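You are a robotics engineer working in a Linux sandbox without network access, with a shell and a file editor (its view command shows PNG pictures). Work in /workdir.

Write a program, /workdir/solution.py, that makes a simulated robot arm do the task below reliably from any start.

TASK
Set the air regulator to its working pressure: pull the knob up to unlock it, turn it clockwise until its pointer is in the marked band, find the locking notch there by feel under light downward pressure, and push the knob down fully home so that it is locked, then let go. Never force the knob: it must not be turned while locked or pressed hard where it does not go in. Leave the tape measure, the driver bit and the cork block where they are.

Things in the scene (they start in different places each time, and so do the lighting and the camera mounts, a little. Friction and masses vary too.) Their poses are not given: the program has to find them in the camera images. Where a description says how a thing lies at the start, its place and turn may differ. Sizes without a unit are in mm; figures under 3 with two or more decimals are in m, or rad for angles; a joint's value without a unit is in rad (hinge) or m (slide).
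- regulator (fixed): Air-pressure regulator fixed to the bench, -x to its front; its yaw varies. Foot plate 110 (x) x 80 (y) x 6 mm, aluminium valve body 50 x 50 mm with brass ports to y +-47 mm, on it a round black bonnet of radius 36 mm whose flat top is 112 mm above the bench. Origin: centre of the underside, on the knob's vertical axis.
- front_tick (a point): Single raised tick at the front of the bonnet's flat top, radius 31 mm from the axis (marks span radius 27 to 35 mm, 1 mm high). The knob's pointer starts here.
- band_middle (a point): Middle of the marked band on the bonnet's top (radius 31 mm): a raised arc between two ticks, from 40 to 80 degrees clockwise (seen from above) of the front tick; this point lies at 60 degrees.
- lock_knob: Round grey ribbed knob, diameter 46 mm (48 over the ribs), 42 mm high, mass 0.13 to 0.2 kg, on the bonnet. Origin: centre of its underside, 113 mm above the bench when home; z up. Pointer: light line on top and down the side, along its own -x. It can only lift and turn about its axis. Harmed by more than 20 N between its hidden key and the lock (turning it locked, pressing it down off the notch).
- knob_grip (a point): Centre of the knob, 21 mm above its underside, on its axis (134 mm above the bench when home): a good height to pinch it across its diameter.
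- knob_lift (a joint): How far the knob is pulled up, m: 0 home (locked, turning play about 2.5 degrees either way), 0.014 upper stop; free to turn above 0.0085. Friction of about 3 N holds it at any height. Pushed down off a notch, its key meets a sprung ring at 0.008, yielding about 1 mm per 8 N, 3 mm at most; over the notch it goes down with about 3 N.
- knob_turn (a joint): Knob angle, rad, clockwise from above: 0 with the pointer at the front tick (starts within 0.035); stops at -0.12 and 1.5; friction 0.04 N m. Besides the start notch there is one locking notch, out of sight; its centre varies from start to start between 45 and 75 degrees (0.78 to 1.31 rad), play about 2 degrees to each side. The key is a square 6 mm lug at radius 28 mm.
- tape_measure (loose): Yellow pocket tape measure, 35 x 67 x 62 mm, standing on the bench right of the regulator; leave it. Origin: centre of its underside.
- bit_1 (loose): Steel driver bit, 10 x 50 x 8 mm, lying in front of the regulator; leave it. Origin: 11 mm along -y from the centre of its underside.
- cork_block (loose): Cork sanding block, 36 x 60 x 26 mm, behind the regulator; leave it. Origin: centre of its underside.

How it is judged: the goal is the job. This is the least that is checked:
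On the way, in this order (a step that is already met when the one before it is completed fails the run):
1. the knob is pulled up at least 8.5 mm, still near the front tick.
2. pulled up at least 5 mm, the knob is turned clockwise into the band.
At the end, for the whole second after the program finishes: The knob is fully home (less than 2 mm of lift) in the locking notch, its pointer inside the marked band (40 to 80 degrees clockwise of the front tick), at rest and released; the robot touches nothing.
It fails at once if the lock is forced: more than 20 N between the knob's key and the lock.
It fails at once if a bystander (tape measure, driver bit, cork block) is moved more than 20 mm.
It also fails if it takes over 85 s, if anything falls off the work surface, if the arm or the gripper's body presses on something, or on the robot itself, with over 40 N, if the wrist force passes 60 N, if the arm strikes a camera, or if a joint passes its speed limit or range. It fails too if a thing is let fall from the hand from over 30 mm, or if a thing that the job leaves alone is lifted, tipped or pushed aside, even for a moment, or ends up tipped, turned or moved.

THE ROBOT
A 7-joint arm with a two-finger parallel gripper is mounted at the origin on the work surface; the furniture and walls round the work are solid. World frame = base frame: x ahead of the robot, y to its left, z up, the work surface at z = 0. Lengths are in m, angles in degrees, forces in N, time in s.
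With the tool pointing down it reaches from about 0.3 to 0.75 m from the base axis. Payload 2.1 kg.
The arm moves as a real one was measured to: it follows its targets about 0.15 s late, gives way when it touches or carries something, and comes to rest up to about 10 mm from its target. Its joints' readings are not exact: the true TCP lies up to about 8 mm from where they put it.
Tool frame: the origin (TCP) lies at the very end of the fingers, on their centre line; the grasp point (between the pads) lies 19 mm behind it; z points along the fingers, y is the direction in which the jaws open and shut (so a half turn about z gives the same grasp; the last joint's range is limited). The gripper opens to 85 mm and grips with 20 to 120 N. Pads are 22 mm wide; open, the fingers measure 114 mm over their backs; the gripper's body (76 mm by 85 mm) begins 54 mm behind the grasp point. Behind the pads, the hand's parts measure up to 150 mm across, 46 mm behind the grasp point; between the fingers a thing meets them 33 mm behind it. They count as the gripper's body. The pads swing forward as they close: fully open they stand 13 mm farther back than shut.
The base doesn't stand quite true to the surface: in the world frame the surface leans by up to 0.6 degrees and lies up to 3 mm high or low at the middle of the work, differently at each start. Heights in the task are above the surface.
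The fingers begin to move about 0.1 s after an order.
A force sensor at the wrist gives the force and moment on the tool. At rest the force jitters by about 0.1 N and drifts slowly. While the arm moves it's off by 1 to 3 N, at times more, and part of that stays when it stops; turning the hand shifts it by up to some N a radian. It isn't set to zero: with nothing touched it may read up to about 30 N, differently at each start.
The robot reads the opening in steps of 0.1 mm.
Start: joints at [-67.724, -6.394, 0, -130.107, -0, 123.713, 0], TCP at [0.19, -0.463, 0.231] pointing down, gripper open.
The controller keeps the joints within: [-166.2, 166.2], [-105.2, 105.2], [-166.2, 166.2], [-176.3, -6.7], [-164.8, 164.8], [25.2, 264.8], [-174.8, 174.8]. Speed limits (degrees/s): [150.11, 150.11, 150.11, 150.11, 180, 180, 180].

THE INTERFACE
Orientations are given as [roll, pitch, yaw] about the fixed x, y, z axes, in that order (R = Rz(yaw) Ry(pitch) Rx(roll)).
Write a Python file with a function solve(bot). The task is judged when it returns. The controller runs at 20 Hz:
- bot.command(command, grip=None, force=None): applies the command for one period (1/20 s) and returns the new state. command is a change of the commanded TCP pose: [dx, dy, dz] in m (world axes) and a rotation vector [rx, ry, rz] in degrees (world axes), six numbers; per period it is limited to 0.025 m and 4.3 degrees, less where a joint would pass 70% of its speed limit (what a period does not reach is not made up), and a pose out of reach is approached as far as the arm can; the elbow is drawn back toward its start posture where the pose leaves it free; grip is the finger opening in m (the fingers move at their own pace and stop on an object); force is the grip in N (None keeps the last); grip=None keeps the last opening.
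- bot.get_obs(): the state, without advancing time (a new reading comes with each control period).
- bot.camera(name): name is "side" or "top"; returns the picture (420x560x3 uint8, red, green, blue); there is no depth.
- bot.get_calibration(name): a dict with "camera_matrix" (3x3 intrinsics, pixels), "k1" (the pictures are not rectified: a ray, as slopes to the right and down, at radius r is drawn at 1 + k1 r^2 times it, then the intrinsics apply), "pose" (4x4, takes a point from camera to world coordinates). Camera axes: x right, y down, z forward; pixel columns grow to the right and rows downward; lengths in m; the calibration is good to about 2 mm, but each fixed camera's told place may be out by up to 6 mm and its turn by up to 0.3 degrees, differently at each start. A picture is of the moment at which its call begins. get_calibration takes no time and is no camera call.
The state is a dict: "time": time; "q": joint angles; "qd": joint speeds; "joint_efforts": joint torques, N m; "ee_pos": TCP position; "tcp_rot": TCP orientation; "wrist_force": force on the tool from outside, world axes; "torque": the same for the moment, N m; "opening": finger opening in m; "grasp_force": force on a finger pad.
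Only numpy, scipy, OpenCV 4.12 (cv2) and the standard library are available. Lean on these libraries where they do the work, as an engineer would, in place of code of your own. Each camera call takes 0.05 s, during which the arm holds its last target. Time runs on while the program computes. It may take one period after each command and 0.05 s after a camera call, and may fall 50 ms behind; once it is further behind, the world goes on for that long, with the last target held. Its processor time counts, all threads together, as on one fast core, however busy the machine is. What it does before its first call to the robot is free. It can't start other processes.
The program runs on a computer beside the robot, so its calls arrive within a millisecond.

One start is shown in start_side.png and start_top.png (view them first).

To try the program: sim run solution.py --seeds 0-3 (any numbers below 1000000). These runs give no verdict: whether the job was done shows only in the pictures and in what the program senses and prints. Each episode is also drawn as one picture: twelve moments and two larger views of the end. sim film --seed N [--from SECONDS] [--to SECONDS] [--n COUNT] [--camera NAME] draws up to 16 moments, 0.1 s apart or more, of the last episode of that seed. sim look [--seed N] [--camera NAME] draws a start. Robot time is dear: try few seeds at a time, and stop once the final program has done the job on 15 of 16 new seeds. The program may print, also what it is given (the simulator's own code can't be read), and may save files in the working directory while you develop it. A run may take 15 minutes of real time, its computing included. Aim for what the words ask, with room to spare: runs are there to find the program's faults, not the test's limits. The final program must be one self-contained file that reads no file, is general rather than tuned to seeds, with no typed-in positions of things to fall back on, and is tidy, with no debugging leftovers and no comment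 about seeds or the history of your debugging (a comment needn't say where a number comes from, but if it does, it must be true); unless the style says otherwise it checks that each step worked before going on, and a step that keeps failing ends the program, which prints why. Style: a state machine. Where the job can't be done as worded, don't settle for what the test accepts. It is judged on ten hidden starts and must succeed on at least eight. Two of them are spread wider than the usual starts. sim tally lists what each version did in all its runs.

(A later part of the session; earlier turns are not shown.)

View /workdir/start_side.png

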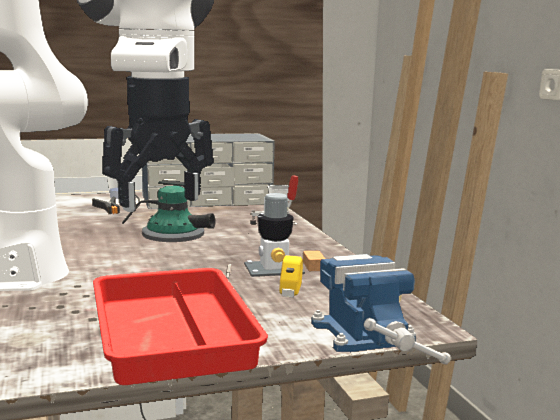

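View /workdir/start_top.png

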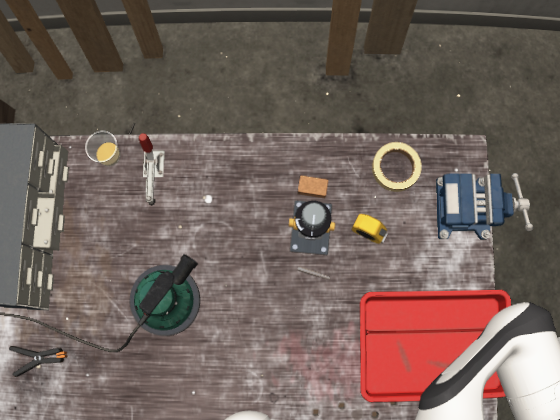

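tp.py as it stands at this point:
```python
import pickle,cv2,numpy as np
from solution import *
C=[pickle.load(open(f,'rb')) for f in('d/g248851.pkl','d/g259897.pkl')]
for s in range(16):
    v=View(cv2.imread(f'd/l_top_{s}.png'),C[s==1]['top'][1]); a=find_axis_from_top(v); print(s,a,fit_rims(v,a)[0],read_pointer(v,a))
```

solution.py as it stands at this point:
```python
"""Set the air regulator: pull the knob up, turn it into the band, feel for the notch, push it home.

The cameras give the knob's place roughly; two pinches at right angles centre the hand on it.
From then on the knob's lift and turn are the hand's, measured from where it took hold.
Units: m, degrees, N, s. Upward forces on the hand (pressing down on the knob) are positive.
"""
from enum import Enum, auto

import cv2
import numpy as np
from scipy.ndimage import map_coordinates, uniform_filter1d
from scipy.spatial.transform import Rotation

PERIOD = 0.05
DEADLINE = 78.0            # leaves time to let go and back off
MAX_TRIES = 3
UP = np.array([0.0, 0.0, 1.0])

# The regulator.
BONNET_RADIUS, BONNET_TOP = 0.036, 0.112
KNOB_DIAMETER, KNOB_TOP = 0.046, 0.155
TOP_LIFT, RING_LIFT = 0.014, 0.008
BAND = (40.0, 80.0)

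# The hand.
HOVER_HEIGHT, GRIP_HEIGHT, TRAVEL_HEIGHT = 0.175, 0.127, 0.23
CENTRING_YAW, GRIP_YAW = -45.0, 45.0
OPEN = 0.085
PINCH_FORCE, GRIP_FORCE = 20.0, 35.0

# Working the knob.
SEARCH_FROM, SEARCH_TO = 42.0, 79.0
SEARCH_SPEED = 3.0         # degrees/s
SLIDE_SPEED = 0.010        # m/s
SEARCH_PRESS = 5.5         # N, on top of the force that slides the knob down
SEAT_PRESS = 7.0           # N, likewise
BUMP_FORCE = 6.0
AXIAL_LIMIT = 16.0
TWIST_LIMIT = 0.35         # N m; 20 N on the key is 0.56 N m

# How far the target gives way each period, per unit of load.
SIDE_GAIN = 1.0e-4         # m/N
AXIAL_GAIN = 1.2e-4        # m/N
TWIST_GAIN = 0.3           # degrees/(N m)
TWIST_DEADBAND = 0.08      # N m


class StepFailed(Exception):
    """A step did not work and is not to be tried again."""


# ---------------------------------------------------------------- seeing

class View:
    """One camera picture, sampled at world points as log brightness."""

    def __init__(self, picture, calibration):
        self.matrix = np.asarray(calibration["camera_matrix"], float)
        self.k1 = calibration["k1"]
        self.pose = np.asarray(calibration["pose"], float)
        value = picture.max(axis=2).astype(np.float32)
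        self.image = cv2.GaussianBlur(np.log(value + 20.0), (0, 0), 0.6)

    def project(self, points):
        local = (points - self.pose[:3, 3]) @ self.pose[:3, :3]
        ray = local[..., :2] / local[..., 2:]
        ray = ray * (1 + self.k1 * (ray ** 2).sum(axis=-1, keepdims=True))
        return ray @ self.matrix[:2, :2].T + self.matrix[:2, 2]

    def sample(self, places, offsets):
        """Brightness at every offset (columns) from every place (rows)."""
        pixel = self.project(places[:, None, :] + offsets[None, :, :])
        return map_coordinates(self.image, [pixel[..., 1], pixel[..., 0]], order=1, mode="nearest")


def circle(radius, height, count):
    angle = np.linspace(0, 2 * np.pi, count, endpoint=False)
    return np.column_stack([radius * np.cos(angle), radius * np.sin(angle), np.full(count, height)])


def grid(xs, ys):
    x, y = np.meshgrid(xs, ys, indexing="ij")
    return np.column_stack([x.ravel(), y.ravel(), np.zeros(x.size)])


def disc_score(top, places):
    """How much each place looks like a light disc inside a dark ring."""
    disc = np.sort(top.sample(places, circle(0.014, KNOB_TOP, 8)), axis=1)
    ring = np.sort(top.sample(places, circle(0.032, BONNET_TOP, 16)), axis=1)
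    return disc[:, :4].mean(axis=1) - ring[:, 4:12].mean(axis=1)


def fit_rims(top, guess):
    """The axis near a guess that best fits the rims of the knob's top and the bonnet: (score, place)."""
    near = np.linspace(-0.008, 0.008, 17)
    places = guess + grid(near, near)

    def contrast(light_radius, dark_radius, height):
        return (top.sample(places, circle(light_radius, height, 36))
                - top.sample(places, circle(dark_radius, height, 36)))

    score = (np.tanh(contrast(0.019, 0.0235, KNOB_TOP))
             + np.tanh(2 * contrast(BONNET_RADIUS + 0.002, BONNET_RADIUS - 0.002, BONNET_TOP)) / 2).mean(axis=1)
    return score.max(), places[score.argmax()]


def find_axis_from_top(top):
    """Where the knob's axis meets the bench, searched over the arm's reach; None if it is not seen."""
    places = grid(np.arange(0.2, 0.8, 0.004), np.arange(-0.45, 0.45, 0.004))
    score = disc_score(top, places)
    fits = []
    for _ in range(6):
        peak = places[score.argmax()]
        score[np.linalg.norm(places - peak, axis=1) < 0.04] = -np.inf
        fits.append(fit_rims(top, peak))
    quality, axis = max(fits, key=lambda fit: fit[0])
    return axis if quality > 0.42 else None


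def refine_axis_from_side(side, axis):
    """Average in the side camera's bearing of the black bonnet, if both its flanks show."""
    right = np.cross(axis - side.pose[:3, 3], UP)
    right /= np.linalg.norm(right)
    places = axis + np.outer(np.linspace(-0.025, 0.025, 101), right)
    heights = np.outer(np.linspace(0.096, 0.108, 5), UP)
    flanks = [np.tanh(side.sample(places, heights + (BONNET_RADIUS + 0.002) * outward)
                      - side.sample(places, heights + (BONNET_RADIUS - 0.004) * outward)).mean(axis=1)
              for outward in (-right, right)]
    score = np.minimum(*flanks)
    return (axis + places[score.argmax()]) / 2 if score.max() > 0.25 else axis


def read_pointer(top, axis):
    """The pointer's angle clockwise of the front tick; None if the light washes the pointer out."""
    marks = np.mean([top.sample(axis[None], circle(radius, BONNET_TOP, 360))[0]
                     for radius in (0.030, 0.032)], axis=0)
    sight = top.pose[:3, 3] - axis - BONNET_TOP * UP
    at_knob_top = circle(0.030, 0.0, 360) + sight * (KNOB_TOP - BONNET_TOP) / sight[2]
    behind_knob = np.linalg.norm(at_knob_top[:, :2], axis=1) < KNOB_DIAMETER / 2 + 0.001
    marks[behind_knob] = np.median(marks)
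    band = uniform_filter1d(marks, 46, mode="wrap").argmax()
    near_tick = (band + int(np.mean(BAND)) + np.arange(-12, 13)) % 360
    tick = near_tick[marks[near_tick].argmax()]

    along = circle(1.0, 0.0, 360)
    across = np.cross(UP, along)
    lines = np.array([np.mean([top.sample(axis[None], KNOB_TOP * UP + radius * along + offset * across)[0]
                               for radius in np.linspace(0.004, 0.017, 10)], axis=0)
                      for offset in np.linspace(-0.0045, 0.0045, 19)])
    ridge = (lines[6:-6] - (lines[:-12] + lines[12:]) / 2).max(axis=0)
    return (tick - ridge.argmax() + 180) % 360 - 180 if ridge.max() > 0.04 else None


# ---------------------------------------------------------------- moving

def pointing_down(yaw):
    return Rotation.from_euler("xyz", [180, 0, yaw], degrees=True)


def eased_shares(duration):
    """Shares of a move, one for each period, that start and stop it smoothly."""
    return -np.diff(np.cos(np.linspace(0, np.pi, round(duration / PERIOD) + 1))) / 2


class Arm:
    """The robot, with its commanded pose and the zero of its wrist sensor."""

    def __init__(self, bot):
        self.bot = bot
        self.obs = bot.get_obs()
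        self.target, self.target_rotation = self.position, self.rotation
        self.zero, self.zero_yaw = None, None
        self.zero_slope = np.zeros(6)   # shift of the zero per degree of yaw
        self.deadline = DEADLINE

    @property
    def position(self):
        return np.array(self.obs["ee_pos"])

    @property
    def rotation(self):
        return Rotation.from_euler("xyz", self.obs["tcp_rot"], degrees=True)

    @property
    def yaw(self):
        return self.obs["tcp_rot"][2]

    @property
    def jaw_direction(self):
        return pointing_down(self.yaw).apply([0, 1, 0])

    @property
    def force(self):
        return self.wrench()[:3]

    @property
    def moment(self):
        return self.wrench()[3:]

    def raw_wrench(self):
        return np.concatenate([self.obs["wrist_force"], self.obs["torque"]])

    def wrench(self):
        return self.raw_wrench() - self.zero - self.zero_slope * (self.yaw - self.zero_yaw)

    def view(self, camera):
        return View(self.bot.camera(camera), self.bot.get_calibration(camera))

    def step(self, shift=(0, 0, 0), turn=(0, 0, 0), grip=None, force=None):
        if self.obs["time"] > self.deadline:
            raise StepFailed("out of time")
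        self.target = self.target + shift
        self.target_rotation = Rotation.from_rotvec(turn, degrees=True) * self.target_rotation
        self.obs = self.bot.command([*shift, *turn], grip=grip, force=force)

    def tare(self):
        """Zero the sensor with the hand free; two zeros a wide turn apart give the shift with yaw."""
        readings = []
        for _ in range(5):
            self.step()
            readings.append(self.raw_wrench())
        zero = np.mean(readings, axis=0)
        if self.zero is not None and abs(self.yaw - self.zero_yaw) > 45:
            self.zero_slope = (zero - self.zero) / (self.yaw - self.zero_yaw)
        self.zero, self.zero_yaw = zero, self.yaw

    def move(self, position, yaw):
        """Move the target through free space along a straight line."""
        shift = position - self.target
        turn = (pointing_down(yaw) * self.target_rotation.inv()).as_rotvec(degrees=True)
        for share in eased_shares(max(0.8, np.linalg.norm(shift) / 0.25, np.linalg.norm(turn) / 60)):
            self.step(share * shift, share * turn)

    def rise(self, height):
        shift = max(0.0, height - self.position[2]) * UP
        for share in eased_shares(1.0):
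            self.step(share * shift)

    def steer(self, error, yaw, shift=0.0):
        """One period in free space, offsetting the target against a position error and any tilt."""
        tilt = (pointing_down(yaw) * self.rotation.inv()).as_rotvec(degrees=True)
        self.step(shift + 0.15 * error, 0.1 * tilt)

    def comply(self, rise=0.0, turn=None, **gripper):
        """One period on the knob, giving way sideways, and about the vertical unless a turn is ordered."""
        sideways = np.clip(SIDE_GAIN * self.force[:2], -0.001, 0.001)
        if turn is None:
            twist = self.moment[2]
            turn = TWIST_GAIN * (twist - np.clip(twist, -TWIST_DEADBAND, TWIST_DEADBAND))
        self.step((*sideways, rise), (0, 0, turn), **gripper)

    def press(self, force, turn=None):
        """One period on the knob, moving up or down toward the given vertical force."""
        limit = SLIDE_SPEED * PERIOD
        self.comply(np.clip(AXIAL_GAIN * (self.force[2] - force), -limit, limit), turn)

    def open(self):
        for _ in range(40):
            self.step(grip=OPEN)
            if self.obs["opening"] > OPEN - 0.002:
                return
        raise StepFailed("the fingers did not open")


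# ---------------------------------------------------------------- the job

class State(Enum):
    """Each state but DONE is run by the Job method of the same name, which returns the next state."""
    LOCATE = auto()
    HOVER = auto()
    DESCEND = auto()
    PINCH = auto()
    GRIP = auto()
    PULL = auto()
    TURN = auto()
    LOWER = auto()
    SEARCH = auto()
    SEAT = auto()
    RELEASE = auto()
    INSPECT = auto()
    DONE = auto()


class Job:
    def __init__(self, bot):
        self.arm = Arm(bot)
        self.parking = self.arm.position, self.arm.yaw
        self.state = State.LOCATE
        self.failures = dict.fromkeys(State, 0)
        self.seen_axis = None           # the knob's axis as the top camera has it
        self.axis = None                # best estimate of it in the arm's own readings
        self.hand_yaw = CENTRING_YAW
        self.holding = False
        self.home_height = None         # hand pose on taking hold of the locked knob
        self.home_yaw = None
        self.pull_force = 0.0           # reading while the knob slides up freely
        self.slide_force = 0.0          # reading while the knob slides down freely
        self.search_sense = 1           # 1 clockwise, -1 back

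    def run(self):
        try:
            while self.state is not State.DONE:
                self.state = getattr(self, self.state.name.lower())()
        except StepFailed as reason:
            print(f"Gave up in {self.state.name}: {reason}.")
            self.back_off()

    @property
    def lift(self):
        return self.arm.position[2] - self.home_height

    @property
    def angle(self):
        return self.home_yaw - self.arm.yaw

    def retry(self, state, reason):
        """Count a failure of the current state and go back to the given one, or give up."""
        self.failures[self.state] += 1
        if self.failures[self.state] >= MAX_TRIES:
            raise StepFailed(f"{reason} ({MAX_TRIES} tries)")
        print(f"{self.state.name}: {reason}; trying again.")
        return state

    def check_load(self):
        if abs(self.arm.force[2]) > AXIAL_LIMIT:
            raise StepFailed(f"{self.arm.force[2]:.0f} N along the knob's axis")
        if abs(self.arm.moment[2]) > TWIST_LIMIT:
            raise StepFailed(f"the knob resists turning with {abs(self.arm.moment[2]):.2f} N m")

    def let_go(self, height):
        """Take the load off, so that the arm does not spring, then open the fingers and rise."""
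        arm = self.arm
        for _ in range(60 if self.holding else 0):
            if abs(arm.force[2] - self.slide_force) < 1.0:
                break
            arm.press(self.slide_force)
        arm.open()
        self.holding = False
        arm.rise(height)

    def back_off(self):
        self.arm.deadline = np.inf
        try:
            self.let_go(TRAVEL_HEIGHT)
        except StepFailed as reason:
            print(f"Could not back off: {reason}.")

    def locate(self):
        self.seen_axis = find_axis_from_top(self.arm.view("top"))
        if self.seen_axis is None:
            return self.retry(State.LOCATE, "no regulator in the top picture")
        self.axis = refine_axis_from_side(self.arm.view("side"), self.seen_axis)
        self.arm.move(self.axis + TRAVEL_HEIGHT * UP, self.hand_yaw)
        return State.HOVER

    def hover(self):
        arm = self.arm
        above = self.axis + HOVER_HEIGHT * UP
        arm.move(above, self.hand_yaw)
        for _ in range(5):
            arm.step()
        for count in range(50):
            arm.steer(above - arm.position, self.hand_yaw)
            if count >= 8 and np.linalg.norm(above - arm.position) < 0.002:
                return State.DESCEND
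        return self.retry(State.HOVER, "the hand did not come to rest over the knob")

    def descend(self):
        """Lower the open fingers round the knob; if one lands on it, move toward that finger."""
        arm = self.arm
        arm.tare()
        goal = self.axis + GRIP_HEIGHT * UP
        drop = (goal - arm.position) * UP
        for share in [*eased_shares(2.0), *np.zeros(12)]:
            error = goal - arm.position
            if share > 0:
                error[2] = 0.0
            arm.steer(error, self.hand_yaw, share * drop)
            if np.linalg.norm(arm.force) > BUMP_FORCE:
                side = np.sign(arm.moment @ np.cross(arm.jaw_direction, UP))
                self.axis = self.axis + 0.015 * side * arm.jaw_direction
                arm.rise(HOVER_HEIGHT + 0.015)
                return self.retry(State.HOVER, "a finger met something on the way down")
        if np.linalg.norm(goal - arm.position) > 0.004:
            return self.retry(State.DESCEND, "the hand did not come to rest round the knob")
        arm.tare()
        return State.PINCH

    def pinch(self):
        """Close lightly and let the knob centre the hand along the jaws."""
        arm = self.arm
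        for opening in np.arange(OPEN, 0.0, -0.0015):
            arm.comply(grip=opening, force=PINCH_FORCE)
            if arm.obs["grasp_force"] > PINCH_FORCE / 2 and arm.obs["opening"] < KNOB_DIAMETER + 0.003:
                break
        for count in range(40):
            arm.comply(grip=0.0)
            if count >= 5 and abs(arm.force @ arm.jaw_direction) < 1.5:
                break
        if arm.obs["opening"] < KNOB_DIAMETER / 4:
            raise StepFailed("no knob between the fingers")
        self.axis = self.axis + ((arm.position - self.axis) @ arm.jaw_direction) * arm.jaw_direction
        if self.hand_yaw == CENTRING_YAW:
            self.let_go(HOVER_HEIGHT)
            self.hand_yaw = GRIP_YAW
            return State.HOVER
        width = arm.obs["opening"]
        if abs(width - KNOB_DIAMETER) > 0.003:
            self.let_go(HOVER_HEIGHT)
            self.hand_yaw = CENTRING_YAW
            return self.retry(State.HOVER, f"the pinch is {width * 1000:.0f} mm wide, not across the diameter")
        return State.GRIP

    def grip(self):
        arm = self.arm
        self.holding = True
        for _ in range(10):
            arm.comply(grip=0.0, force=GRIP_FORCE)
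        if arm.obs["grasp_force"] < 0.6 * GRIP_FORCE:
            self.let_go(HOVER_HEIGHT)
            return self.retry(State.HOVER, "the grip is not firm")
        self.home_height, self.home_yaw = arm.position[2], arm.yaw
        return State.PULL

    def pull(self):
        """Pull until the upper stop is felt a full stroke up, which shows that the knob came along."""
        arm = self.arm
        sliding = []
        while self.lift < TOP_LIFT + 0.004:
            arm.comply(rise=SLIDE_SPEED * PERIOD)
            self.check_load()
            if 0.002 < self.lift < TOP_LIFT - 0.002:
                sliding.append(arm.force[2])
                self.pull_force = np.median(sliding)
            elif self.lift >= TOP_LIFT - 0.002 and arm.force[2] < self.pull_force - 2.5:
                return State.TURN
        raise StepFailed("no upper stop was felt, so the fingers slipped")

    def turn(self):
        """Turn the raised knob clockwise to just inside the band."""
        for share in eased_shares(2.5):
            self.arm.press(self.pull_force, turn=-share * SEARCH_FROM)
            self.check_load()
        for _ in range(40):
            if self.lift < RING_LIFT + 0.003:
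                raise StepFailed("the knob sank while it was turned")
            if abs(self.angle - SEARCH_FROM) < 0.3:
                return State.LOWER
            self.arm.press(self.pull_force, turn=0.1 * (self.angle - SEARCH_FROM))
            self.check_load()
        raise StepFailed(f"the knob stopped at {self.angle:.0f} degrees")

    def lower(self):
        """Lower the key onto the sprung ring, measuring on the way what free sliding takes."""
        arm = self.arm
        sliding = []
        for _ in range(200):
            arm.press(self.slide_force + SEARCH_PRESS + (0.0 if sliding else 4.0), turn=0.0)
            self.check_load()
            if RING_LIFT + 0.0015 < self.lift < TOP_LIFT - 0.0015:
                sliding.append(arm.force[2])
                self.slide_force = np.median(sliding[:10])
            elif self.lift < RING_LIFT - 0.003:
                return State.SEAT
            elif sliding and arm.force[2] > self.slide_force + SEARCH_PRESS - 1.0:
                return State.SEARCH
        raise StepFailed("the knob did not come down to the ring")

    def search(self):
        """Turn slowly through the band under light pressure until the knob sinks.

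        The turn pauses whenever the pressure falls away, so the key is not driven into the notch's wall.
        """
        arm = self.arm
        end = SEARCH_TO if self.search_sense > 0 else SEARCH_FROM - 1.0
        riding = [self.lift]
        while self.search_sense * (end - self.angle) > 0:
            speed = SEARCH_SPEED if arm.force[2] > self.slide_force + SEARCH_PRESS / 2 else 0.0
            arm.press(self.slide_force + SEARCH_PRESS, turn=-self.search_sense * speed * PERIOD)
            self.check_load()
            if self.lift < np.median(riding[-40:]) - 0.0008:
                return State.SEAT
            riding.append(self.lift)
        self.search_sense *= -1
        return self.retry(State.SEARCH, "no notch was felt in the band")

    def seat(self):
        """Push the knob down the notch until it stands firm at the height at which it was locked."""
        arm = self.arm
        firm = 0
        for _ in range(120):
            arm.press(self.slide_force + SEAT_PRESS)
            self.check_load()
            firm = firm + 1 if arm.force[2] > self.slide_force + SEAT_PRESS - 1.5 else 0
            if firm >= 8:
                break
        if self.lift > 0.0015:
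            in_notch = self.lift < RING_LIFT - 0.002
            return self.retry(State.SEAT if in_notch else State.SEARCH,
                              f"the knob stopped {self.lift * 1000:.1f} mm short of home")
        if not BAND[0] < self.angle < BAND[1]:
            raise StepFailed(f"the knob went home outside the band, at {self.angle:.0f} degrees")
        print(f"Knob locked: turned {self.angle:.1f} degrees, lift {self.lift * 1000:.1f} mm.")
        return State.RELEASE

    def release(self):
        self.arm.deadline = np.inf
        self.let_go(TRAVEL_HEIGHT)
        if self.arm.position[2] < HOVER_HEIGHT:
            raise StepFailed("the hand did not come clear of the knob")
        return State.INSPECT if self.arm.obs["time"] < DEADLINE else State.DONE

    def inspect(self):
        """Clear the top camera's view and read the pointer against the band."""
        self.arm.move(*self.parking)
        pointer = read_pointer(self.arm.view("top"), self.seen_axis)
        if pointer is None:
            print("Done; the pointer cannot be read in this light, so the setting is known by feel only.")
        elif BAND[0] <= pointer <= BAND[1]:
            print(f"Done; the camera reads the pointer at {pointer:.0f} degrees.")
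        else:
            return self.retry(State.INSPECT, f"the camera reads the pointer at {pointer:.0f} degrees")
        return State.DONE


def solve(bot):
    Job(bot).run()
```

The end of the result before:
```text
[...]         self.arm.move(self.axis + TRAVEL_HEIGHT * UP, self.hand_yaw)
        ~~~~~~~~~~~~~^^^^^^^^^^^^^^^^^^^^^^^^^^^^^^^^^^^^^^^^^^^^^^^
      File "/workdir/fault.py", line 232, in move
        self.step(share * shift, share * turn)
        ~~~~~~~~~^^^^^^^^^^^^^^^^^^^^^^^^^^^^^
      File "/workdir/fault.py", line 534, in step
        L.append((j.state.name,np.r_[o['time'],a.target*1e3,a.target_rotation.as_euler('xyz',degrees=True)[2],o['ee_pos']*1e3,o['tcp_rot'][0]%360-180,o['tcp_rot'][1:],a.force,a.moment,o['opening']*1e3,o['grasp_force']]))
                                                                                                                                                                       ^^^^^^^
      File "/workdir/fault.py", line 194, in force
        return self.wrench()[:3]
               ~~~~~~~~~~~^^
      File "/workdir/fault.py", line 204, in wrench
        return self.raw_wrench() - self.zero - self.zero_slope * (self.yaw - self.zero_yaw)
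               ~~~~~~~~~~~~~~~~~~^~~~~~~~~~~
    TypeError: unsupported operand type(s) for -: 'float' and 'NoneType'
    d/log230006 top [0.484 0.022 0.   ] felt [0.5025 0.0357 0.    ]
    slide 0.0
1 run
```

```bash
cd /workdir; sed -i 's/self.zero, self.zero_yaw = None, None/self.zero, self.zero_yaw = self.raw_wrench(), self.yaw/; s/if self.zero is not None and abs/if abs/' solution.py
tail -9 fault.py > inj.py; head -2 inj.py; cat solution.py wrap.py > dev.py; cat dev.py inj.py > fault.py; sim run dev.py --seeds 12 && sim run fault.py --seeds 9
```

```text
_r=refine_axis_from_side
refine_axis_from_side=lambda s,a:_r(s,a)+np.array([.024,.012,0])
seed 12: ran (39.5 s, 0.15 s of it while the program computed)
  peaks (forces smoothed over 0.04 s; joint_speed as a share of its limit): {'wrist_N': 8.9, 'joint_speed': 0.48}
  printed:
    Knob locked: turned 56.5 degrees, lift -0.1 mm.
    Done; the camera reads the pointer at 54 degrees.
    d/log220819 top [0.564 0.019 0.   ] felt [0.5699 0.0151 0.    ]
    LOCATE   t 2.7 xy 556.1 19.4 z 225.8..234.8 end 229.7 Fxy 2.5 Fz -2.1..1.0 Mz -0.09..0.01 open 85.4
    HOVER    t 4.2 xy 561.1 20.4 z 174.0..229.3 end 174.2 Fxy 0.8 Fz -0.7..0.6 Mz -0.09..-0.05 open 85.4
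    DESCEND  t 7.3 xy 562.3 18.7 z 126.4..174.2 end 126.4 Fxy 0.7 Fz -0.5..0.7 Mz -0.07..0.02 open 85.4
    PINCH    t 10.5 xy 570.7 18.7 z 125.3..168.3 end 168.3 Fxy 2.4 Fz -1.0..5.3 Mz -0.03..0.05 open 45.6
    HOVER    t 12.8 xy 564.9 20.0 z 169.6..174.2 end 174.2 Fxy 1.2 Fz -1.1..0.7 Mz -0.55..-0.01 open 85.0
    DESCEND  t 15.9 xy 563.8 21.3 z 126.1..174.6 end 126.2 Fxy 0.8 Fz -0.4..0.7 Mz -0.54..0.02 open 85.0
    PINCH    t 17.8 xy 570.5 15.7 z 126.2..128.5 end 128.4 Fxy 4.6 Fz -0.1..5.9 Mz -0.06..0.00 open 45.6
    GRIP     t 18.2 xy 570.5 15.6 z 128.5..128.6 end 128.5 Fxy 2.4 Fz 5.7..7.5 Mz -0.06..-0.05 open 45.1
    PULL     t 21.4 xy 570.4 15.5 z 128.5..143.1 end 143.1 Fxy 2.4 Fz -8.4..6.4 Mz -0.08..-0.04 open 45.1
    TURN     t 24.6 xy 570.8 15.2 z 143.0..143.2 end 143.1 Fxy 2.8 Fz -8.9..-4.2 Mz -0.06..0.03 open 45.1
    LOWER    t 26.9 xy 570.5 15.1 z 135.6..143.1 end 135.6 Fxy 1.6 Fz -4.6..6.0 Mz 0.01..0.04 open 45.1
    SEARCH   t 31.7 xy 570.5 15.0 z 133.5..135.6 end 133.5 Fxy 1.4 Fz 3.0..7.1 Mz -0.06..0.14 open 45.1
    SEAT     t 32.8 xy 570.6 15.0 z 128.5..132.2 end 128.5 Fxy 2.6 Fz 2.9..8.2 Mz -0.06..-0.01 open 45.1
    RELEASE  t 35.6 xy 573.3 15.9 z 128.1..225.7 end 225.7 Fxy 1.7 Fz -1.5..8.5 Mz -0.03..0.00 open 45.1
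    INSPECT  t 38.1 xy 188.1 -453.9 z 226.3..234.9 end 231.7 Fxy 2.4 Fz -1.6..1.1 Mz -0.07..0.02 open 85.0
    slide 1.4292092861486263
seed 12 drawn, picture: /workdir/pics/film_12_12.png
1 run
seed 9: ran (46.74 s, 0.14 s of it while the program computed)
  peaks (forces smoothed over 0.04 s; joint_speed as a share of its limit): {'wrist_N': 15.3, 'joint_speed': 0.47}
  printed:
    DESCEND: a finger met something on the way down; trying again.
    SEARCH: no notch was felt in the band; trying again.
    Knob locked: turned 58.6 degrees, lift -0.1 mm.
    Done; the pointer cannot be read in this light, so the setting is known by feel only.
    d/log230006 top [0.484 0.022 0.   ] felt [0.4835 0.0193 0.    ]
    LOCATE   t 2.6 xy 492.6 33.0 z 225.4..234.2 end 230.5 Fxy 2.6 Fz -1.3..1.7 Mz -0.01..0.03 open 85.4
    HOVER    t 4.1 xy 501.2 35.8 z 174.6..230.1 end 176.0 Fxy 1.3 Fz -0.8..0.8 Mz 0.01..0.03 open 85.4
    DESCEND  t 6.7 xy 512.9 34.9 z 144.6..176.5 end 176.0 Fxy 2.8 Fz -0.7..13.1 Mz -0.09..0.03 open 85.4
    HOVER    t 8.2 xy 492.9 23.9 z 169.7..178.6 end 174.8 Fxy 0.8 Fz -0.3..0.3 Mz -0.02..0.01 open 85.4
    DESCEND  t 11.3 xy 492.0 25.5 z 126.1..176.2 end 126.2 Fxy 0.6 Fz -0.3..0.4 Mz -0.01..0.01 open 85.4
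    PINCH    t 15.1 xy 490.9 16.2 z 123.3..169.6 end 169.6 Fxy 7.2 Fz -1.0..7.3 Mz -0.09..0.02 open 45.5
    HOVER    t 17.3 xy 485.6 18.5 z 171.1..174.3 end 174.3 Fxy 1.7 Fz -0.7..0.5 Mz -0.06..0.01 open 85.0
    DESCEND  t 20.4 xy 484.9 18.1 z 126.3..175.0 end 126.4 Fxy 1.1 Fz -0.4..0.6 Mz -0.05..0.01 open 85.0
    PINCH    t 22.6 xy 484.3 20.2 z 126.2..126.4 end 126.3 Fxy 4.9 Fz -0.1..7.0 Mz -0.02..0.02 open 45.6
    GRIP     t 23.1 xy 484.3 20.2 z 126.4..126.5 end 126.5 Fxy 0.9 Fz 4.3..5.6 Mz -0.02..0.00 open 45.1
    PULL     t 25.9 xy 484.5 20.3 z 126.4..141.0 end 141.0 Fxy 1.6 Fz -9.9..5.5 Mz -0.03..0.00 open 45.1
    TURN     t 28.9 xy 484.8 18.7 z 140.8..141.0 end 140.9 Fxy 4.6 Fz -9.7..-3.3 Mz -0.02..0.09 open 45.1
    LOWER    t 31.3 xy 484.6 18.7 z 133.2..140.9 end 133.2 Fxy 1.8 Fz -4.8..6.0 Mz 0.04..0.07 open 45.1
    SEARCH   t 39.7 xy 484.5 19.1 z 131.9..133.1 end 131.9 Fxy 1.8 Fz 3.2..7.4 Mz -0.14..0.16 open 45.1
    SEAT     t 40.5 xy 484.7 19.2 z 126.3..131.0 end 126.4 Fxy 1.8 Fz 2.9..9.8 Mz 0.05..0.10 open 45.1
    RELEASE  t 43.1 xy 487.3 18.9 z 125.6..225.5 end 225.5 Fxy 1.6 Fz -1.6..8.3 Mz 0.02..0.07 open 45.1
    INSPECT  t 45.3 xy 187.9 -453.0 z 226.7..235.7 end 231.7 Fxy 2.1 Fz -2.0..1.1 Mz -0.03..0.04 open 85.0
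    slide 1.4996947512275154
seed 9 drawn, picture: /workdir/pics/film_13_9.png
1 run
```

```bash
cd /workdir; cat edh.py - > ed3.py <<'E'
rep('''read the pointer against the band."""''','''check that the pointer turned as far as the hand did."""''')
rep("elif BAND[0] <= pointer <= BAND[1]:","elif abs(pointer - self.locked_angle) <= POINTER_TOLERANCE:")
rep('''f"the camera reads the pointer at {pointer:.0f} degrees")
''','''f"the pointer reads {pointer:.0f} degrees, not {self.locked_angle:.0f}")
''')
rep('''        print(f"Knob locked''','''        self.locked_angle = self.angle
        print(f"Knob locked''')
rep('''-1 back
''','''-1 back
        self.locked_angle = None
''')
rep('''0.56 N m
''','''0.56 N m
POINTER_TOLERANCE = 10.0   # degrees between the camera's reading and the hand's turn
''')
open('solution.py','w').write(s)
E
python3 ed3.py; sed -n '165,$p' solution.py
for s in $(seq 200 229); do p=$(sim look --seed $s --camera top | awk '{print $2}'); mv $p d/l_top_$s.png; done
python3 - <<'E'
import pickle,cv2,numpy as np
from solution import *
c=pickle.load(open('d/g248851.pkl','rb'))['top'][1];o=[];q=[]
for s in range(200,230):
    im=cv2.imread(f'd/l_top_{s}.png');v=View(im,c);a=find_axis_from_top(v);q.append(round(float(fit_rims(v,a)[0]),2));u,w=v.project(a+[0,0,.112]).astype(int);o.append(cv2.resize(im[w-30:w+30,u-30:u+30],(120,120)))
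print(sorted(q));cv2.imwrite('d/z.png',np.vstack([np.hstack(o[i*10:i*10+10]) for i in range(3)]))
E
```

View /workdir/d/z.png

```text

class Arm:
    """The robot, with its commanded pose and the zero of its wrist sensor."""

    def __init__(self, bot):
        self.bot = bot
        self.obs = bot.get_obs()
        self.target, self.target_rotation = self.position, self.rotation
        self.zero, self.zero_yaw = self.raw_wrench(), self.yaw
        self.zero_slope = np.zeros(6)   # shift of the zero per degree of yaw
        self.deadline = DEADLINE

    @property
    def position(self):
        return np.array(self.obs["ee_pos"])

    @property
    def rotation(self):
        return Rotation.from_euler("xyz", self.obs["tcp_rot"], degrees=True)

    @property
    def yaw(self):
        return self.obs["tcp_rot"][2]

    @property
    def jaw_direction(self):
        return pointing_down(self.yaw).apply([0, 1, 0])

    @property
    def force(self):
        return self.wrench()[:3]

    @property
    def moment(self):
        return self.wrench()[3:]

    def raw_wrench(self):
        return np.concatenate([self.obs["wrist_force"], self.obs["torque"]])

    def wrench(self):
        return self.raw_wrench() - self.zero - self.zero_slope * (self.yaw - self.zero_yaw)

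    def view(self, camera):
        return View(self.bot.camera(camera), self.bot.get_calibration(camera))

    def step(self, shift=(0, 0, 0), turn=(0, 0, 0), grip=None, force=None):
        if self.obs["time"] > self.deadline:
            raise StepFailed("out of time")
        self.target = self.target + shift
        self.target_rotation = Rotation.from_rotvec(turn, degrees=True) * self.target_rotation
        self.obs = self.bot.command([*shift, *turn], grip=grip, force=force)

    def tare(self):
        """Zero the sensor with the hand free; two zeros a wide turn apart give the shift with yaw."""
        readings = []
        for _ in range(5):
            self.step()
            readings.append(self.raw_wrench())
        zero = np.mean(readings, axis=0)
        if abs(self.yaw - self.zero_yaw) > 45:
            self.zero_slope = (zero - self.zero) / (self.yaw - self.zero_yaw)
        self.zero, self.zero_yaw = zero, self.yaw

    def move(self, position, yaw):
        """Move the target through free space along a straight line."""
        shift = position - self.target
        turn = (pointing_down(yaw) * self.target_rotation.inv()).as_rotvec(degrees=True)
        for share in eased_shares(max(0.8, np.linalg.norm(shift) / 0.25, np.linalg.norm(turn) / 60)):
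            self.step(share * shift, share * turn)

    def rise(self, height):
        shift = max(0.0, height - self.position[2]) * UP
        for share in eased_shares(1.0):
            self.step(share * shift)

    def steer(self, error, yaw, shift=0.0):
        """One period in free space, offsetting the target against a position error and any tilt."""
        tilt = (pointing_down(yaw) * self.rotation.inv()).as_rotvec(degrees=True)
        self.step(shift + 0.15 * error, 0.1 * tilt)

    def comply(self, rise=0.0, turn=None, **gripper):
        """One period on the knob, giving way sideways, and about the vertical unless a turn is ordered."""
        sideways = np.clip(SIDE_GAIN * self.force[:2], -0.001, 0.001)
        if turn is None:
            twist = self.moment[2]
            turn = TWIST_GAIN * (twist - np.clip(twist, -TWIST_DEADBAND, TWIST_DEADBAND))
        self.step((*sideways, rise), (0, 0, turn), **gripper)

    def press(self, force, turn=None):
        """One period on the knob, moving up or down toward the given vertical force."""
        limit = SLIDE_SPEED * PERIOD
        self.comply(np.clip(AXIAL_GAIN * (self.force[2] - force), -limit, limit), turn)

    def open(self):
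        for _ in range(40):
            self.step(grip=OPEN)
            if self.obs["opening"] > OPEN - 0.002:
                return
        raise StepFailed("the fingers did not open")


# ---------------------------------------------------------------- the job

class State(Enum):
    """Each state but DONE is run by the Job method of the same name, which returns the next state."""
    LOCATE = auto()
    HOVER = auto()
    DESCEND = auto()
    PINCH = auto()
    GRIP = auto()
    PULL = auto()
    TURN = auto()
    LOWER = auto()
    SEARCH = auto()
    SEAT = auto()
    RELEASE = auto()
    INSPECT = auto()
    DONE = auto()


class Job:
    def __init__(self, bot):
        self.arm = Arm(bot)
        self.parking = self.arm.position, self.arm.yaw
        self.state = State.LOCATE
        self.failures = dict.fromkeys(State, 0)
        self.seen_axis = None           # the knob's axis as the top camera has it
        self.axis = None                # best estimate of it in the arm's own readings
        self.hand_yaw = CENTRING_YAW
        self.holding = False
        self.home_height = None         # hand pose on taking hold of the locked knob
        self.home_yaw = None
        self.pull_force = 0.0           # reading while the knob slides up freely
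        self.slide_force = 0.0          # reading while the knob slides down freely
        self.search_sense = 1           # 1 clockwise, -1 back
        self.locked_angle = None

    def run(self):
        try:
            while self.state is not State.DONE:
                self.state = getattr(self, self.state.name.lower())()
        except StepFailed as reason:
            print(f"Gave up in {self.state.name}: {reason}.")
            self.back_off()

    @property
    def lift(self):
        return self.arm.position[2] - self.home_height

    @property
    def angle(self):
        return self.home_yaw - self.arm.yaw

    def retry(self, state, reason):
        """Count a failure of the current state and go back to the given one, or give up."""
        self.failures[self.state] += 1
        if self.failures[self.state] >= MAX_TRIES:
            raise StepFailed(f"{reason} ({MAX_TRIES} tries)")
        print(f"{self.state.name}: {reason}; trying again.")
        return state

    def check_load(self):
        if abs(self.arm.force[2]) > AXIAL_LIMIT:
            raise StepFailed(f"{self.arm.force[2]:.0f} N along the knob's axis")
        if abs(self.arm.moment[2]) > TWIST_LIMIT:
            raise StepFailed(f"the knob resists turning with {abs(self.arm.moment[2]):.2f} N m")

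    def let_go(self, height):
        """Take the load off, so that the arm does not spring, then open the fingers and rise."""
        arm = self.arm
        for _ in range(60 if self.holding else 0):
            if abs(arm.force[2] - self.slide_force) < 1.0:
                break
            arm.press(self.slide_force)
        arm.open()
        self.holding = False
        arm.rise(height)

    def back_off(self):
        self.arm.deadline = np.inf
        try:
            self.let_go(TRAVEL_HEIGHT)
        except StepFailed as reason:
            print(f"Could not back off: {reason}.")

    def locate(self):
        self.seen_axis = find_axis_from_top(self.arm.view("top"))
        if self.seen_axis is None:
            return self.retry(State.LOCATE, "no regulator in the top picture")
        self.axis = refine_axis_from_side(self.arm.view("side"), self.seen_axis)
        self.arm.move(self.axis + TRAVEL_HEIGHT * UP, self.hand_yaw)
        return State.HOVER

    def hover(self):
        arm = self.arm
        above = self.axis + HOVER_HEIGHT * UP
        arm.move(above, self.hand_yaw)
        for _ in range(5):
            arm.step()
        for count in range(50):
            arm.steer(above - arm.position, self.hand_yaw)
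            if count >= 8 and np.linalg.norm(above - arm.position) < 0.002:
                return State.DESCEND
        return self.retry(State.HOVER, "the hand did not come to rest over the knob")

    def descend(self):
        """Lower the open fingers round the knob; if one lands on it, move toward that finger."""
        arm = self.arm
        arm.tare()
        goal = self.axis + GRIP_HEIGHT * UP
        drop = (goal - arm.position) * UP
        for share in [*eased_shares(2.0), *np.zeros(12)]:
            error = goal - arm.position
            if share > 0:
                error[2] = 0.0
            arm.steer(error, self.hand_yaw, share * drop)
            if np.linalg.norm(arm.force) > BUMP_FORCE:
                side = np.sign(arm.moment @ np.cross(arm.jaw_direction, UP))
                self.axis = self.axis + 0.015 * side * arm.jaw_direction
                arm.rise(HOVER_HEIGHT + 0.015)
                return self.retry(State.HOVER, "a finger met something on the way down")
        if np.linalg.norm(goal - arm.position) > 0.004:
            return self.retry(State.DESCEND, "the hand did not come to rest round the knob")
        arm.tare()
        return State.PINCH

    def pinch(self):
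        """Close lightly and let the knob centre the hand along the jaws."""
        arm = self.arm
        for opening in np.arange(OPEN, 0.0, -0.0015):
            arm.comply(grip=opening, force=PINCH_FORCE)
            if arm.obs["grasp_force"] > PINCH_FORCE / 2 and arm.obs["opening"] < KNOB_DIAMETER + 0.003:
                break
        for count in range(40):
            arm.comply(grip=0.0)
            if count >= 5 and abs(arm.force @ arm.jaw_direction) < 1.5:
                break
        if arm.obs["opening"] < KNOB_DIAMETER / 4:
            raise StepFailed("no knob between the fingers")
        self.axis = self.axis + ((arm.position - self.axis) @ arm.jaw_direction) * arm.jaw_direction
        if self.hand_yaw == CENTRING_YAW:
            self.let_go(HOVER_HEIGHT)
            self.hand_yaw = GRIP_YAW
            return State.HOVER
        width = arm.obs["opening"]
        if abs(width - KNOB_DIAMETER) > 0.003:
            self.let_go(HOVER_HEIGHT)
            self.hand_yaw = CENTRING_YAW
            return self.retry(State.HOVER, f"the pinch is {width * 1000:.0f} mm wide, not across the diameter")
        return State.GRIP

    def grip(self):
        arm = self.arm
        self.holding = True
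        for _ in range(10):
            arm.comply(grip=0.0, force=GRIP_FORCE)
        if arm.obs["grasp_force"] < 0.6 * GRIP_FORCE:
            self.let_go(HOVER_HEIGHT)
            return self.retry(State.HOVER, "the grip is not firm")
        self.home_height, self.home_yaw = arm.position[2], arm.yaw
        return State.PULL

    def pull(self):
        """Pull until the upper stop is felt a full stroke up, which shows that the knob came along."""
        arm = self.arm
        sliding = []
        while self.lift < TOP_LIFT + 0.004:
            arm.comply(rise=SLIDE_SPEED * PERIOD)
            self.check_load()
            if 0.002 < self.lift < TOP_LIFT - 0.002:
                sliding.append(arm.force[2])
                self.pull_force = np.median(sliding)
            elif self.lift >= TOP_LIFT - 0.002 and arm.force[2] < self.pull_force - 2.5:
                return State.TURN
        raise StepFailed("no upper stop was felt, so the fingers slipped")

    def turn(self):
        """Turn the raised knob clockwise to just inside the band."""
        for share in eased_shares(2.5):
            self.arm.press(self.pull_force, turn=-share * SEARCH_FROM)
            self.check_load()
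        for _ in range(40):
            if self.lift < RING_LIFT + 0.003:
                raise StepFailed("the knob sank while it was turned")
            if abs(self.angle - SEARCH_FROM) < 0.3:
                return State.LOWER
            self.arm.press(self.pull_force, turn=0.1 * (self.angle - SEARCH_FROM))
            self.check_load()
        raise StepFailed(f"the knob stopped at {self.angle:.0f} degrees")

    def lower(self):
        """Lower the key onto the sprung ring, measuring on the way what free sliding takes."""
        arm = self.arm
        sliding = []
        for _ in range(200):
            arm.press(self.slide_force + SEARCH_PRESS + (0.0 if sliding else 4.0), turn=0.0)
            self.check_load()
            if RING_LIFT + 0.0015 < self.lift < TOP_LIFT - 0.0015:
                sliding.append(arm.force[2])
                self.slide_force = np.median(sliding[:10])
            elif self.lift < RING_LIFT - 0.003:
                return State.SEAT
            elif sliding and arm.force[2] > self.slide_force + SEARCH_PRESS - 1.0:
                return State.SEARCH
        raise StepFailed("the knob did not come down to the ring")

    def search(self):
        """Turn slowly through the band under light pressure until the knob sinks.

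        The turn pauses whenever the pressure falls away, so the key is not driven into the notch's wall.
        """
        arm = self.arm
        end = SEARCH_TO if self.search_sense > 0 else SEARCH_FROM - 1.0
        riding = [self.lift]
        while self.search_sense * (end - self.angle) > 0:
            speed = SEARCH_SPEED if arm.force[2] > self.slide_force + SEARCH_PRESS / 2 else 0.0
            arm.press(self.slide_force + SEARCH_PRESS, turn=-self.search_sense * speed * PERIOD)
            self.check_load()
            if self.lift < np.median(riding[-40:]) - 0.0008:
                return State.SEAT
            riding.append(self.lift)
        self.search_sense *= -1
        return self.retry(State.SEARCH, "no notch was felt in the band")

    def seat(self):
        """Push the knob down the notch until it stands firm at the height at which it was locked."""
        arm = self.arm
        firm = 0
        for _ in range(120):
            arm.press(self.slide_force + SEAT_PRESS)
            self.check_load()
            firm = firm + 1 if arm.force[2] > self.slide_force + SEAT_PRESS - 1.5 else 0
            if firm >= 8:
                break
        if self.lift > 0.0015:
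            in_notch = self.lift < RING_LIFT - 0.002
            return self.retry(State.SEAT if in_notch else State.SEARCH,
                              f"the knob stopped {self.lift * 1000:.1f} mm short of home")
        if not BAND[0] < self.angle < BAND[1]:
            raise StepFailed(f"the knob went home outside the band, at {self.angle:.0f} degrees")
        self.locked_angle = self.angle
        print(f"Knob locked: turned {self.angle:.1f} degrees, lift {self.lift * 1000:.1f} mm.")
        return State.RELEASE

    def release(self):
        self.arm.deadline = np.inf
        self.let_go(TRAVEL_HEIGHT)
        if self.arm.position[2] < HOVER_HEIGHT:
            raise StepFailed("the hand did not come clear of the knob")
        return State.INSPECT if self.arm.obs["time"] < DEADLINE else State.DONE

    def inspect(self):
        """Clear the top camera's view and check that the pointer turned as far as the hand did."""
        self.arm.move(*self.parking)
        pointer = read_pointer(self.arm.view("top"), self.seen_axis)
        if pointer is None:
            print("Done; the pointer cannot be read in this light, so the setting is known by feel only.")
        elif abs(pointer - self.locked_angle) <= POINTER_TOLERANCE:
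            print(f"Done; the camera reads the pointer at {pointer:.0f} degrees.")
        else:
            return self.retry(State.INSPECT, f"the pointer reads {pointer:.0f} degrees, not {self.locked_angle:.0f}")
        return State.DONE


def solve(bot):
    Job(bot).run()
[0.65, 0.66, 0.67, 0.69, 0.71, 0.71, 0.74, 0.74, 0.8, 0.8, 0.81, 0.81, 0.81, 0.81, 0.83, 0.83, 0.86, 0.87, 0.88, 0.88, 0.88, 0.89, 0.89, 0.9, 0.9, 0.91, 0.92, 0.92, 0.94, 0.98]
```

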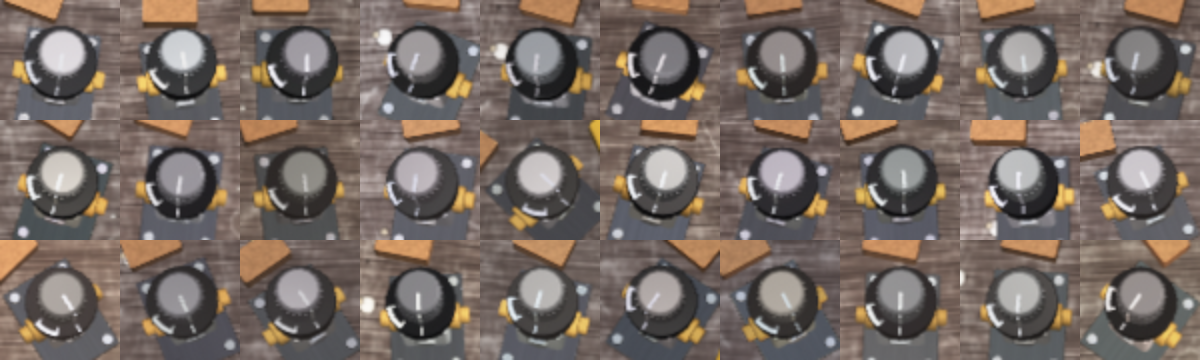

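```bash
cd /workdir; sed -i 's/SEARCH_FROM, SEARCH_TO = 42.0, 79.0/SEARCH_FROM, SEARCH_TO = 43.0, 79.0/' solution.py; sim run solution.py --seeds 1000-1007
```

```text
seed 1000: ran (35.02 s, 0.17 s of it while the program computed)
  peaks (forces smoothed over 0.04 s; joint_speed as a share of its limit): {'wrist_N': 9.28, 'joint_speed': 0.48}
  printed:
    Knob locked: turned 49.0 degrees, lift -0.0 mm.
    Done; the camera reads the pointer at 50 degrees.
seed 1001: ran (36.12 s, 0.17 s of it while the program computed)
  peaks (forces smoothed over 0.04 s; joint_speed as a share of its limit): {'wrist_N': 8.49, 'joint_speed': 0.48}
  printed:
    Knob locked: turned 51.2 degrees, lift -0.1 mm.
    Done; the camera reads the pointer at 56 degrees.
seed 1002: ran (33.52 s, 0.17 s of it while the program computed)
  peaks (forces smoothed over 0.04 s; joint_speed as a share of its limit): {'wrist_N': 9.3, 'joint_speed': 0.48}
  printed:
    Knob locked: turned 43.1 degrees, lift -0.1 mm.
    Done; the camera reads the pointer at 48 degrees.
seed 1003: ran (40.23 s, 0.18 s of it while the program computed)
  peaks (forces smoothed over 0.04 s; joint_speed as a share of its limit): {'wrist_N': 9.72, 'joint_speed': 0.48}
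  printed:
    Knob locked: turned 61.5 degrees, lift -0.1 mm.
    Done; the camera reads the pointer at 66 degrees.
seed 1004: ran (39.86 s, 0.11 s of it while the program computed)
  peaks (forces smoothed over 0.04 s; joint_speed as a share of its limit): {'wrist_N': 9.45, 'joint_speed': 0.48}
  printed:
    Knob locked: turned 64.3 degrees, lift 0.0 mm.
    Done; the camera reads the pointer at 66 degrees.
seed 1005: ran (41.17 s, 0.17 s of it while the program computed)
  peaks (forces smoothed over 0.04 s; joint_speed as a share of its limit): {'wrist_N': 10.22, 'joint_speed': 0.47}
  printed:
    Knob locked: turned 66.3 degrees, lift -0.1 mm.
    Done; the camera reads the pointer at 67 degrees.
seed 1006: ran (37.65 s, 0.15 s of it while the program computed)
  peaks (forces smoothed over 0.04 s; joint_speed as a share of its limit): {'wrist_N': 9.8, 'joint_speed': 0.48}
  printed:
    Knob locked: turned 54.4 degrees, lift -0.0 mm.
    Done; the camera reads the pointer at 52 degrees.
seed 1007: ran (41.8 s, 0.15 s of it while the program computed)
  peaks (forces smoothed over 0.04 s; joint_speed as a share of its limit): {'wrist_N': 9.62, 'joint_speed': 0.48}
  printed:
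    Knob locked: turned 64.4 degrees, lift -0.0 mm.
    Done; the camera reads the pointer at 60 degrees.
seed 1000 drawn, picture: /workdir/pics/film_21_1000.png
seed 1001 drawn, picture: /workdir/pics/film_21_1001.png
seed 1002 drawn, picture: /workdir/pics/film_21_1002.png
seed 1003 drawn, picture: /workdir/pics/film_21_1003.png
seed 1004 drawn, picture: /workdir/pics/film_21_1004.png
seed 1005 drawn, picture: /workdir/pics/film_21_1005.png
seed 1006 drawn, picture: /workdir/pics/film_21_1006.png
seed 1007 drawn, picture: /workdir/pics/film_21_1007.png
8 run
```

```bash
cd /workdir; sim run solution.py --seeds 1008-1015 | grep -v drawn; sim tally; python3 - <<'E'
import cv2,glob,numpy as np
o=[]
for s in range(1000,1016):
    im=cv2.imread(glob.glob(f'pics/film_*_{s}.png')[0])
    t=np.hstack([im[820:970,210:380],im[850:1000,820:970]]); o.append(cv2.convertScaleAbs(cv2.resize(t,None,fx=1.5,fy=1.5,interpolation=cv2.INTER_CUBIC),alpha=1.6))
cv2.imwrite('d/z.png',np.vstack([np.hstack(o[i*4:i*4+4]) for i in range(4)]))
E
```

View /workdir/d/z.png

```text
seed 1008: ran (38.38 s, 0.13 s of it while the program computed)
  peaks (forces smoothed over 0.04 s; joint_speed as a share of its limit): {'wrist_N': 8.67, 'joint_speed': 0.48}
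  printed:
    Knob locked: turned 56.7 degrees, lift 0.0 mm.
    Done; the camera reads the pointer at 56 degrees.
seed 1009: ran (41.84 s, 0.14 s of it while the program computed)
  peaks (forces smoothed over 0.04 s; joint_speed as a share of its limit): {'wrist_N': 9.48, 'joint_speed': 0.48}
  printed:
    Knob locked: turned 65.5 degrees, lift -0.1 mm.
    Done; the camera reads the pointer at 65 degrees.
seed 1010: ran (42.61 s, 0.16 s of it while the program computed)
  peaks (forces smoothed over 0.04 s; joint_speed as a share of its limit): {'wrist_N': 8.85, 'joint_speed': 0.48}
  printed:
    Knob locked: turned 67.1 degrees, lift -0.1 mm.
    Done; the pointer cannot be read in this light, so the setting is known by feel only.
seed 1011: ran (36.95 s, 0.15 s of it while the program computed)
  peaks (forces smoothed over 0.04 s; joint_speed as a share of its limit): {'wrist_N': 9.41, 'joint_speed': 0.48}
  printed:
    Knob locked: turned 53.4 degrees, lift -0.1 mm.
    Done; the camera reads the pointer at 52 degrees.
seed 1012: ran (37.63 s, 0.13 s of it while the program computed)
  peaks (forces smoothed over 0.04 s; joint_speed as a share of its limit): {'wrist_N': 8.94, 'joint_speed': 0.48}
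  printed:
    Knob locked: turned 53.5 degrees, lift -0.1 mm.
    Done; the camera reads the pointer at 53 degrees.
seed 1013: ran (43.0 s, 0.15 s of it while the program computed)
  peaks (forces smoothed over 0.04 s; joint_speed as a share of its limit): {'wrist_N': 9.24, 'joint_speed': 0.48}
  printed:
    Knob locked: turned 71.0 degrees, lift -0.0 mm.
    Done; the pointer cannot be read in this light, so the setting is known by feel only.
seed 1014: ran (39.58 s, 0.13 s of it while the program computed)
  peaks (forces smoothed over 0.04 s; joint_speed as a share of its limit): {'wrist_N': 9.81, 'joint_speed': 0.48}
  printed:
    Knob locked: turned 57.7 degrees, lift -0.0 mm.
    Done; the camera reads the pointer at 62 degrees.
seed 1015: ran (40.7 s, 0.15 s of it while the program computed)
  peaks (forces smoothed over 0.04 s; joint_speed as a share of its limit): {'wrist_N': 9.49, 'joint_speed': 0.48}
  printed:
    Knob locked: turned 63.9 degrees, lift -0.0 mm.
    Done; the camera reads the pointer at 60 degrees.
8 run
version 1, grab.py: 2 runs, on seeds 0-1; peak wrist force 0 N, highest fall 0 mm, largest shift of a thing to be left alone 0 mm
version 2, ex.py: 1 runs, on seeds 1; peak wrist force 13 N, highest fall 0 mm, largest shift of a thing to be left alone 0 mm
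version 3, dev.py: 2 runs, on seeds 0-1; peak wrist force 9 N, highest fall 0 mm, largest shift of a thing to be left alone 0 mm
version 4, dev.py: 4 runs, on seeds 12-15; peak wrist force 14 N, highest fall 0 mm, largest shift of a thing to be left alone 0 mm
version 5, dev.py: 1 runs, on seeds 12; peak wrist force 0 N, highest fall 0 mm, largest shift of a thing to be left alone 0 mm
version 6, fault.py: 1 runs, on seeds 9; peak wrist force 0 N, highest fall 0 mm, largest shift of a thing to be left alone 0 mm
version 7, dev.py: 1 runs, on seeds 12; peak wrist force 9 N, highest fall 0 mm, largest shift of a thing to be left alone 0 mm
version 8, fault.py: 1 runs, on seeds 9; peak wrist force 15 N, highest fall 0 mm, largest shift of a thing to be left alone 0 mm
version 9, solution.py as it stands: 16 runs, on seeds 1000-1015; peak wrist force 10 N, highest fall 0 mm, largest shift of a thing to be left alone 0 mm
```

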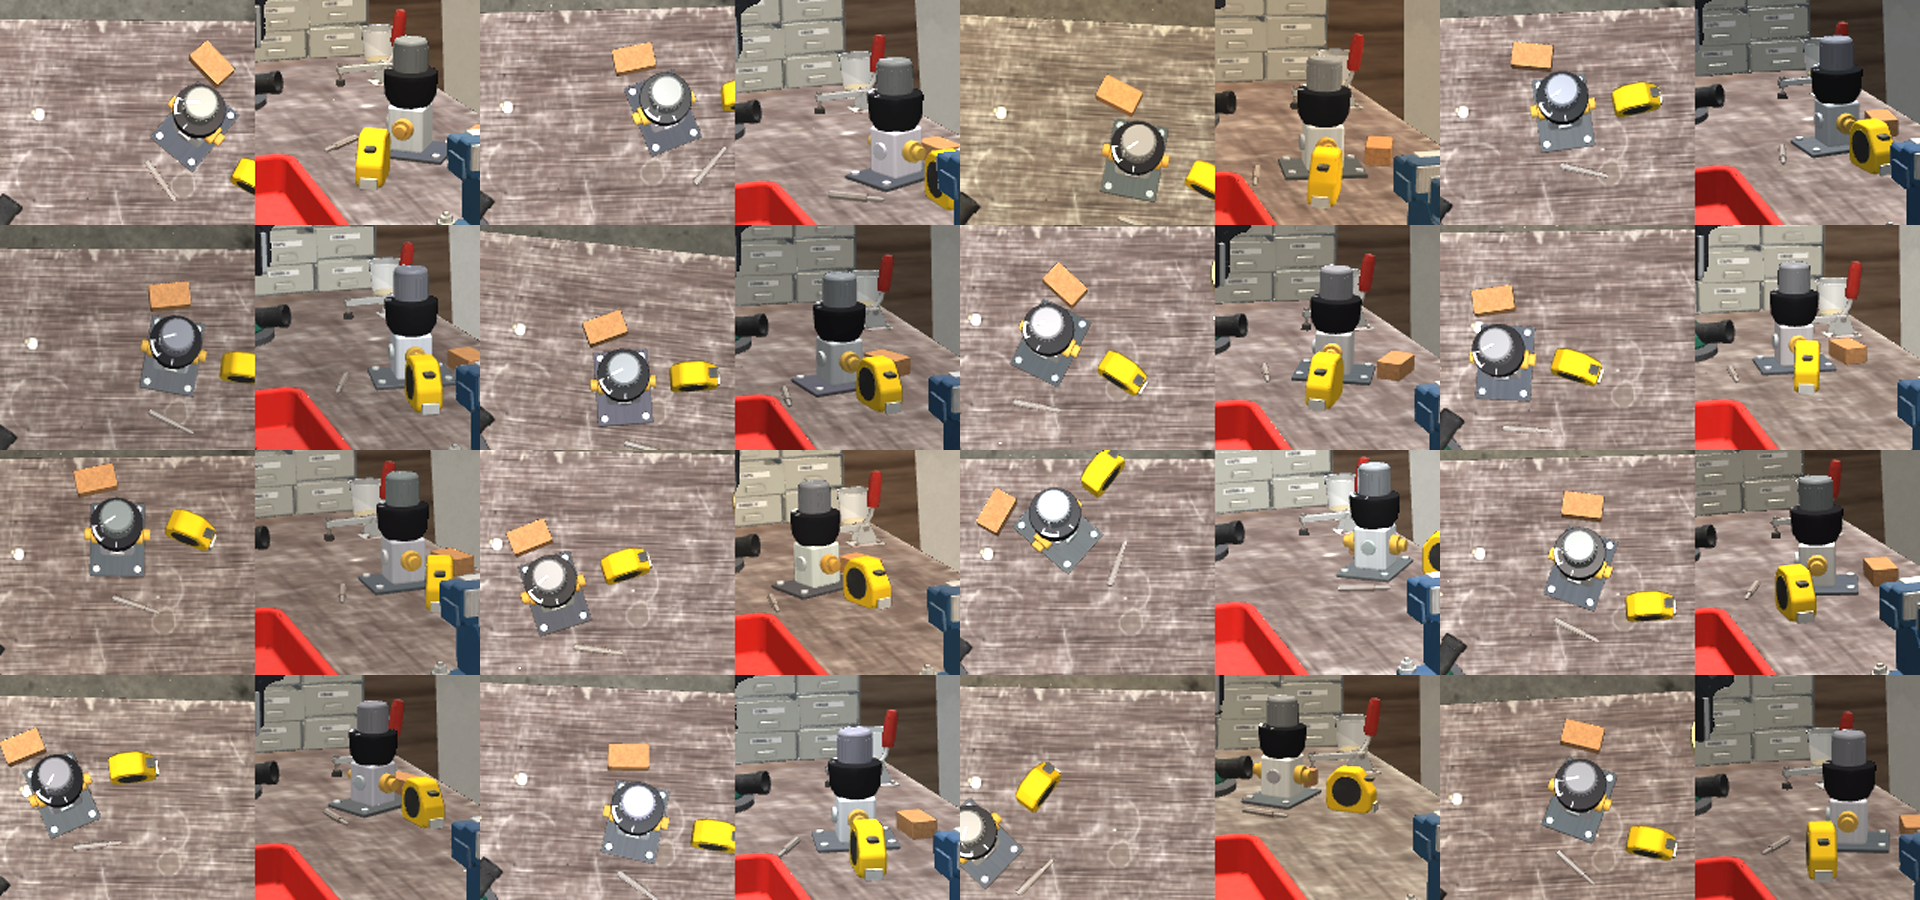

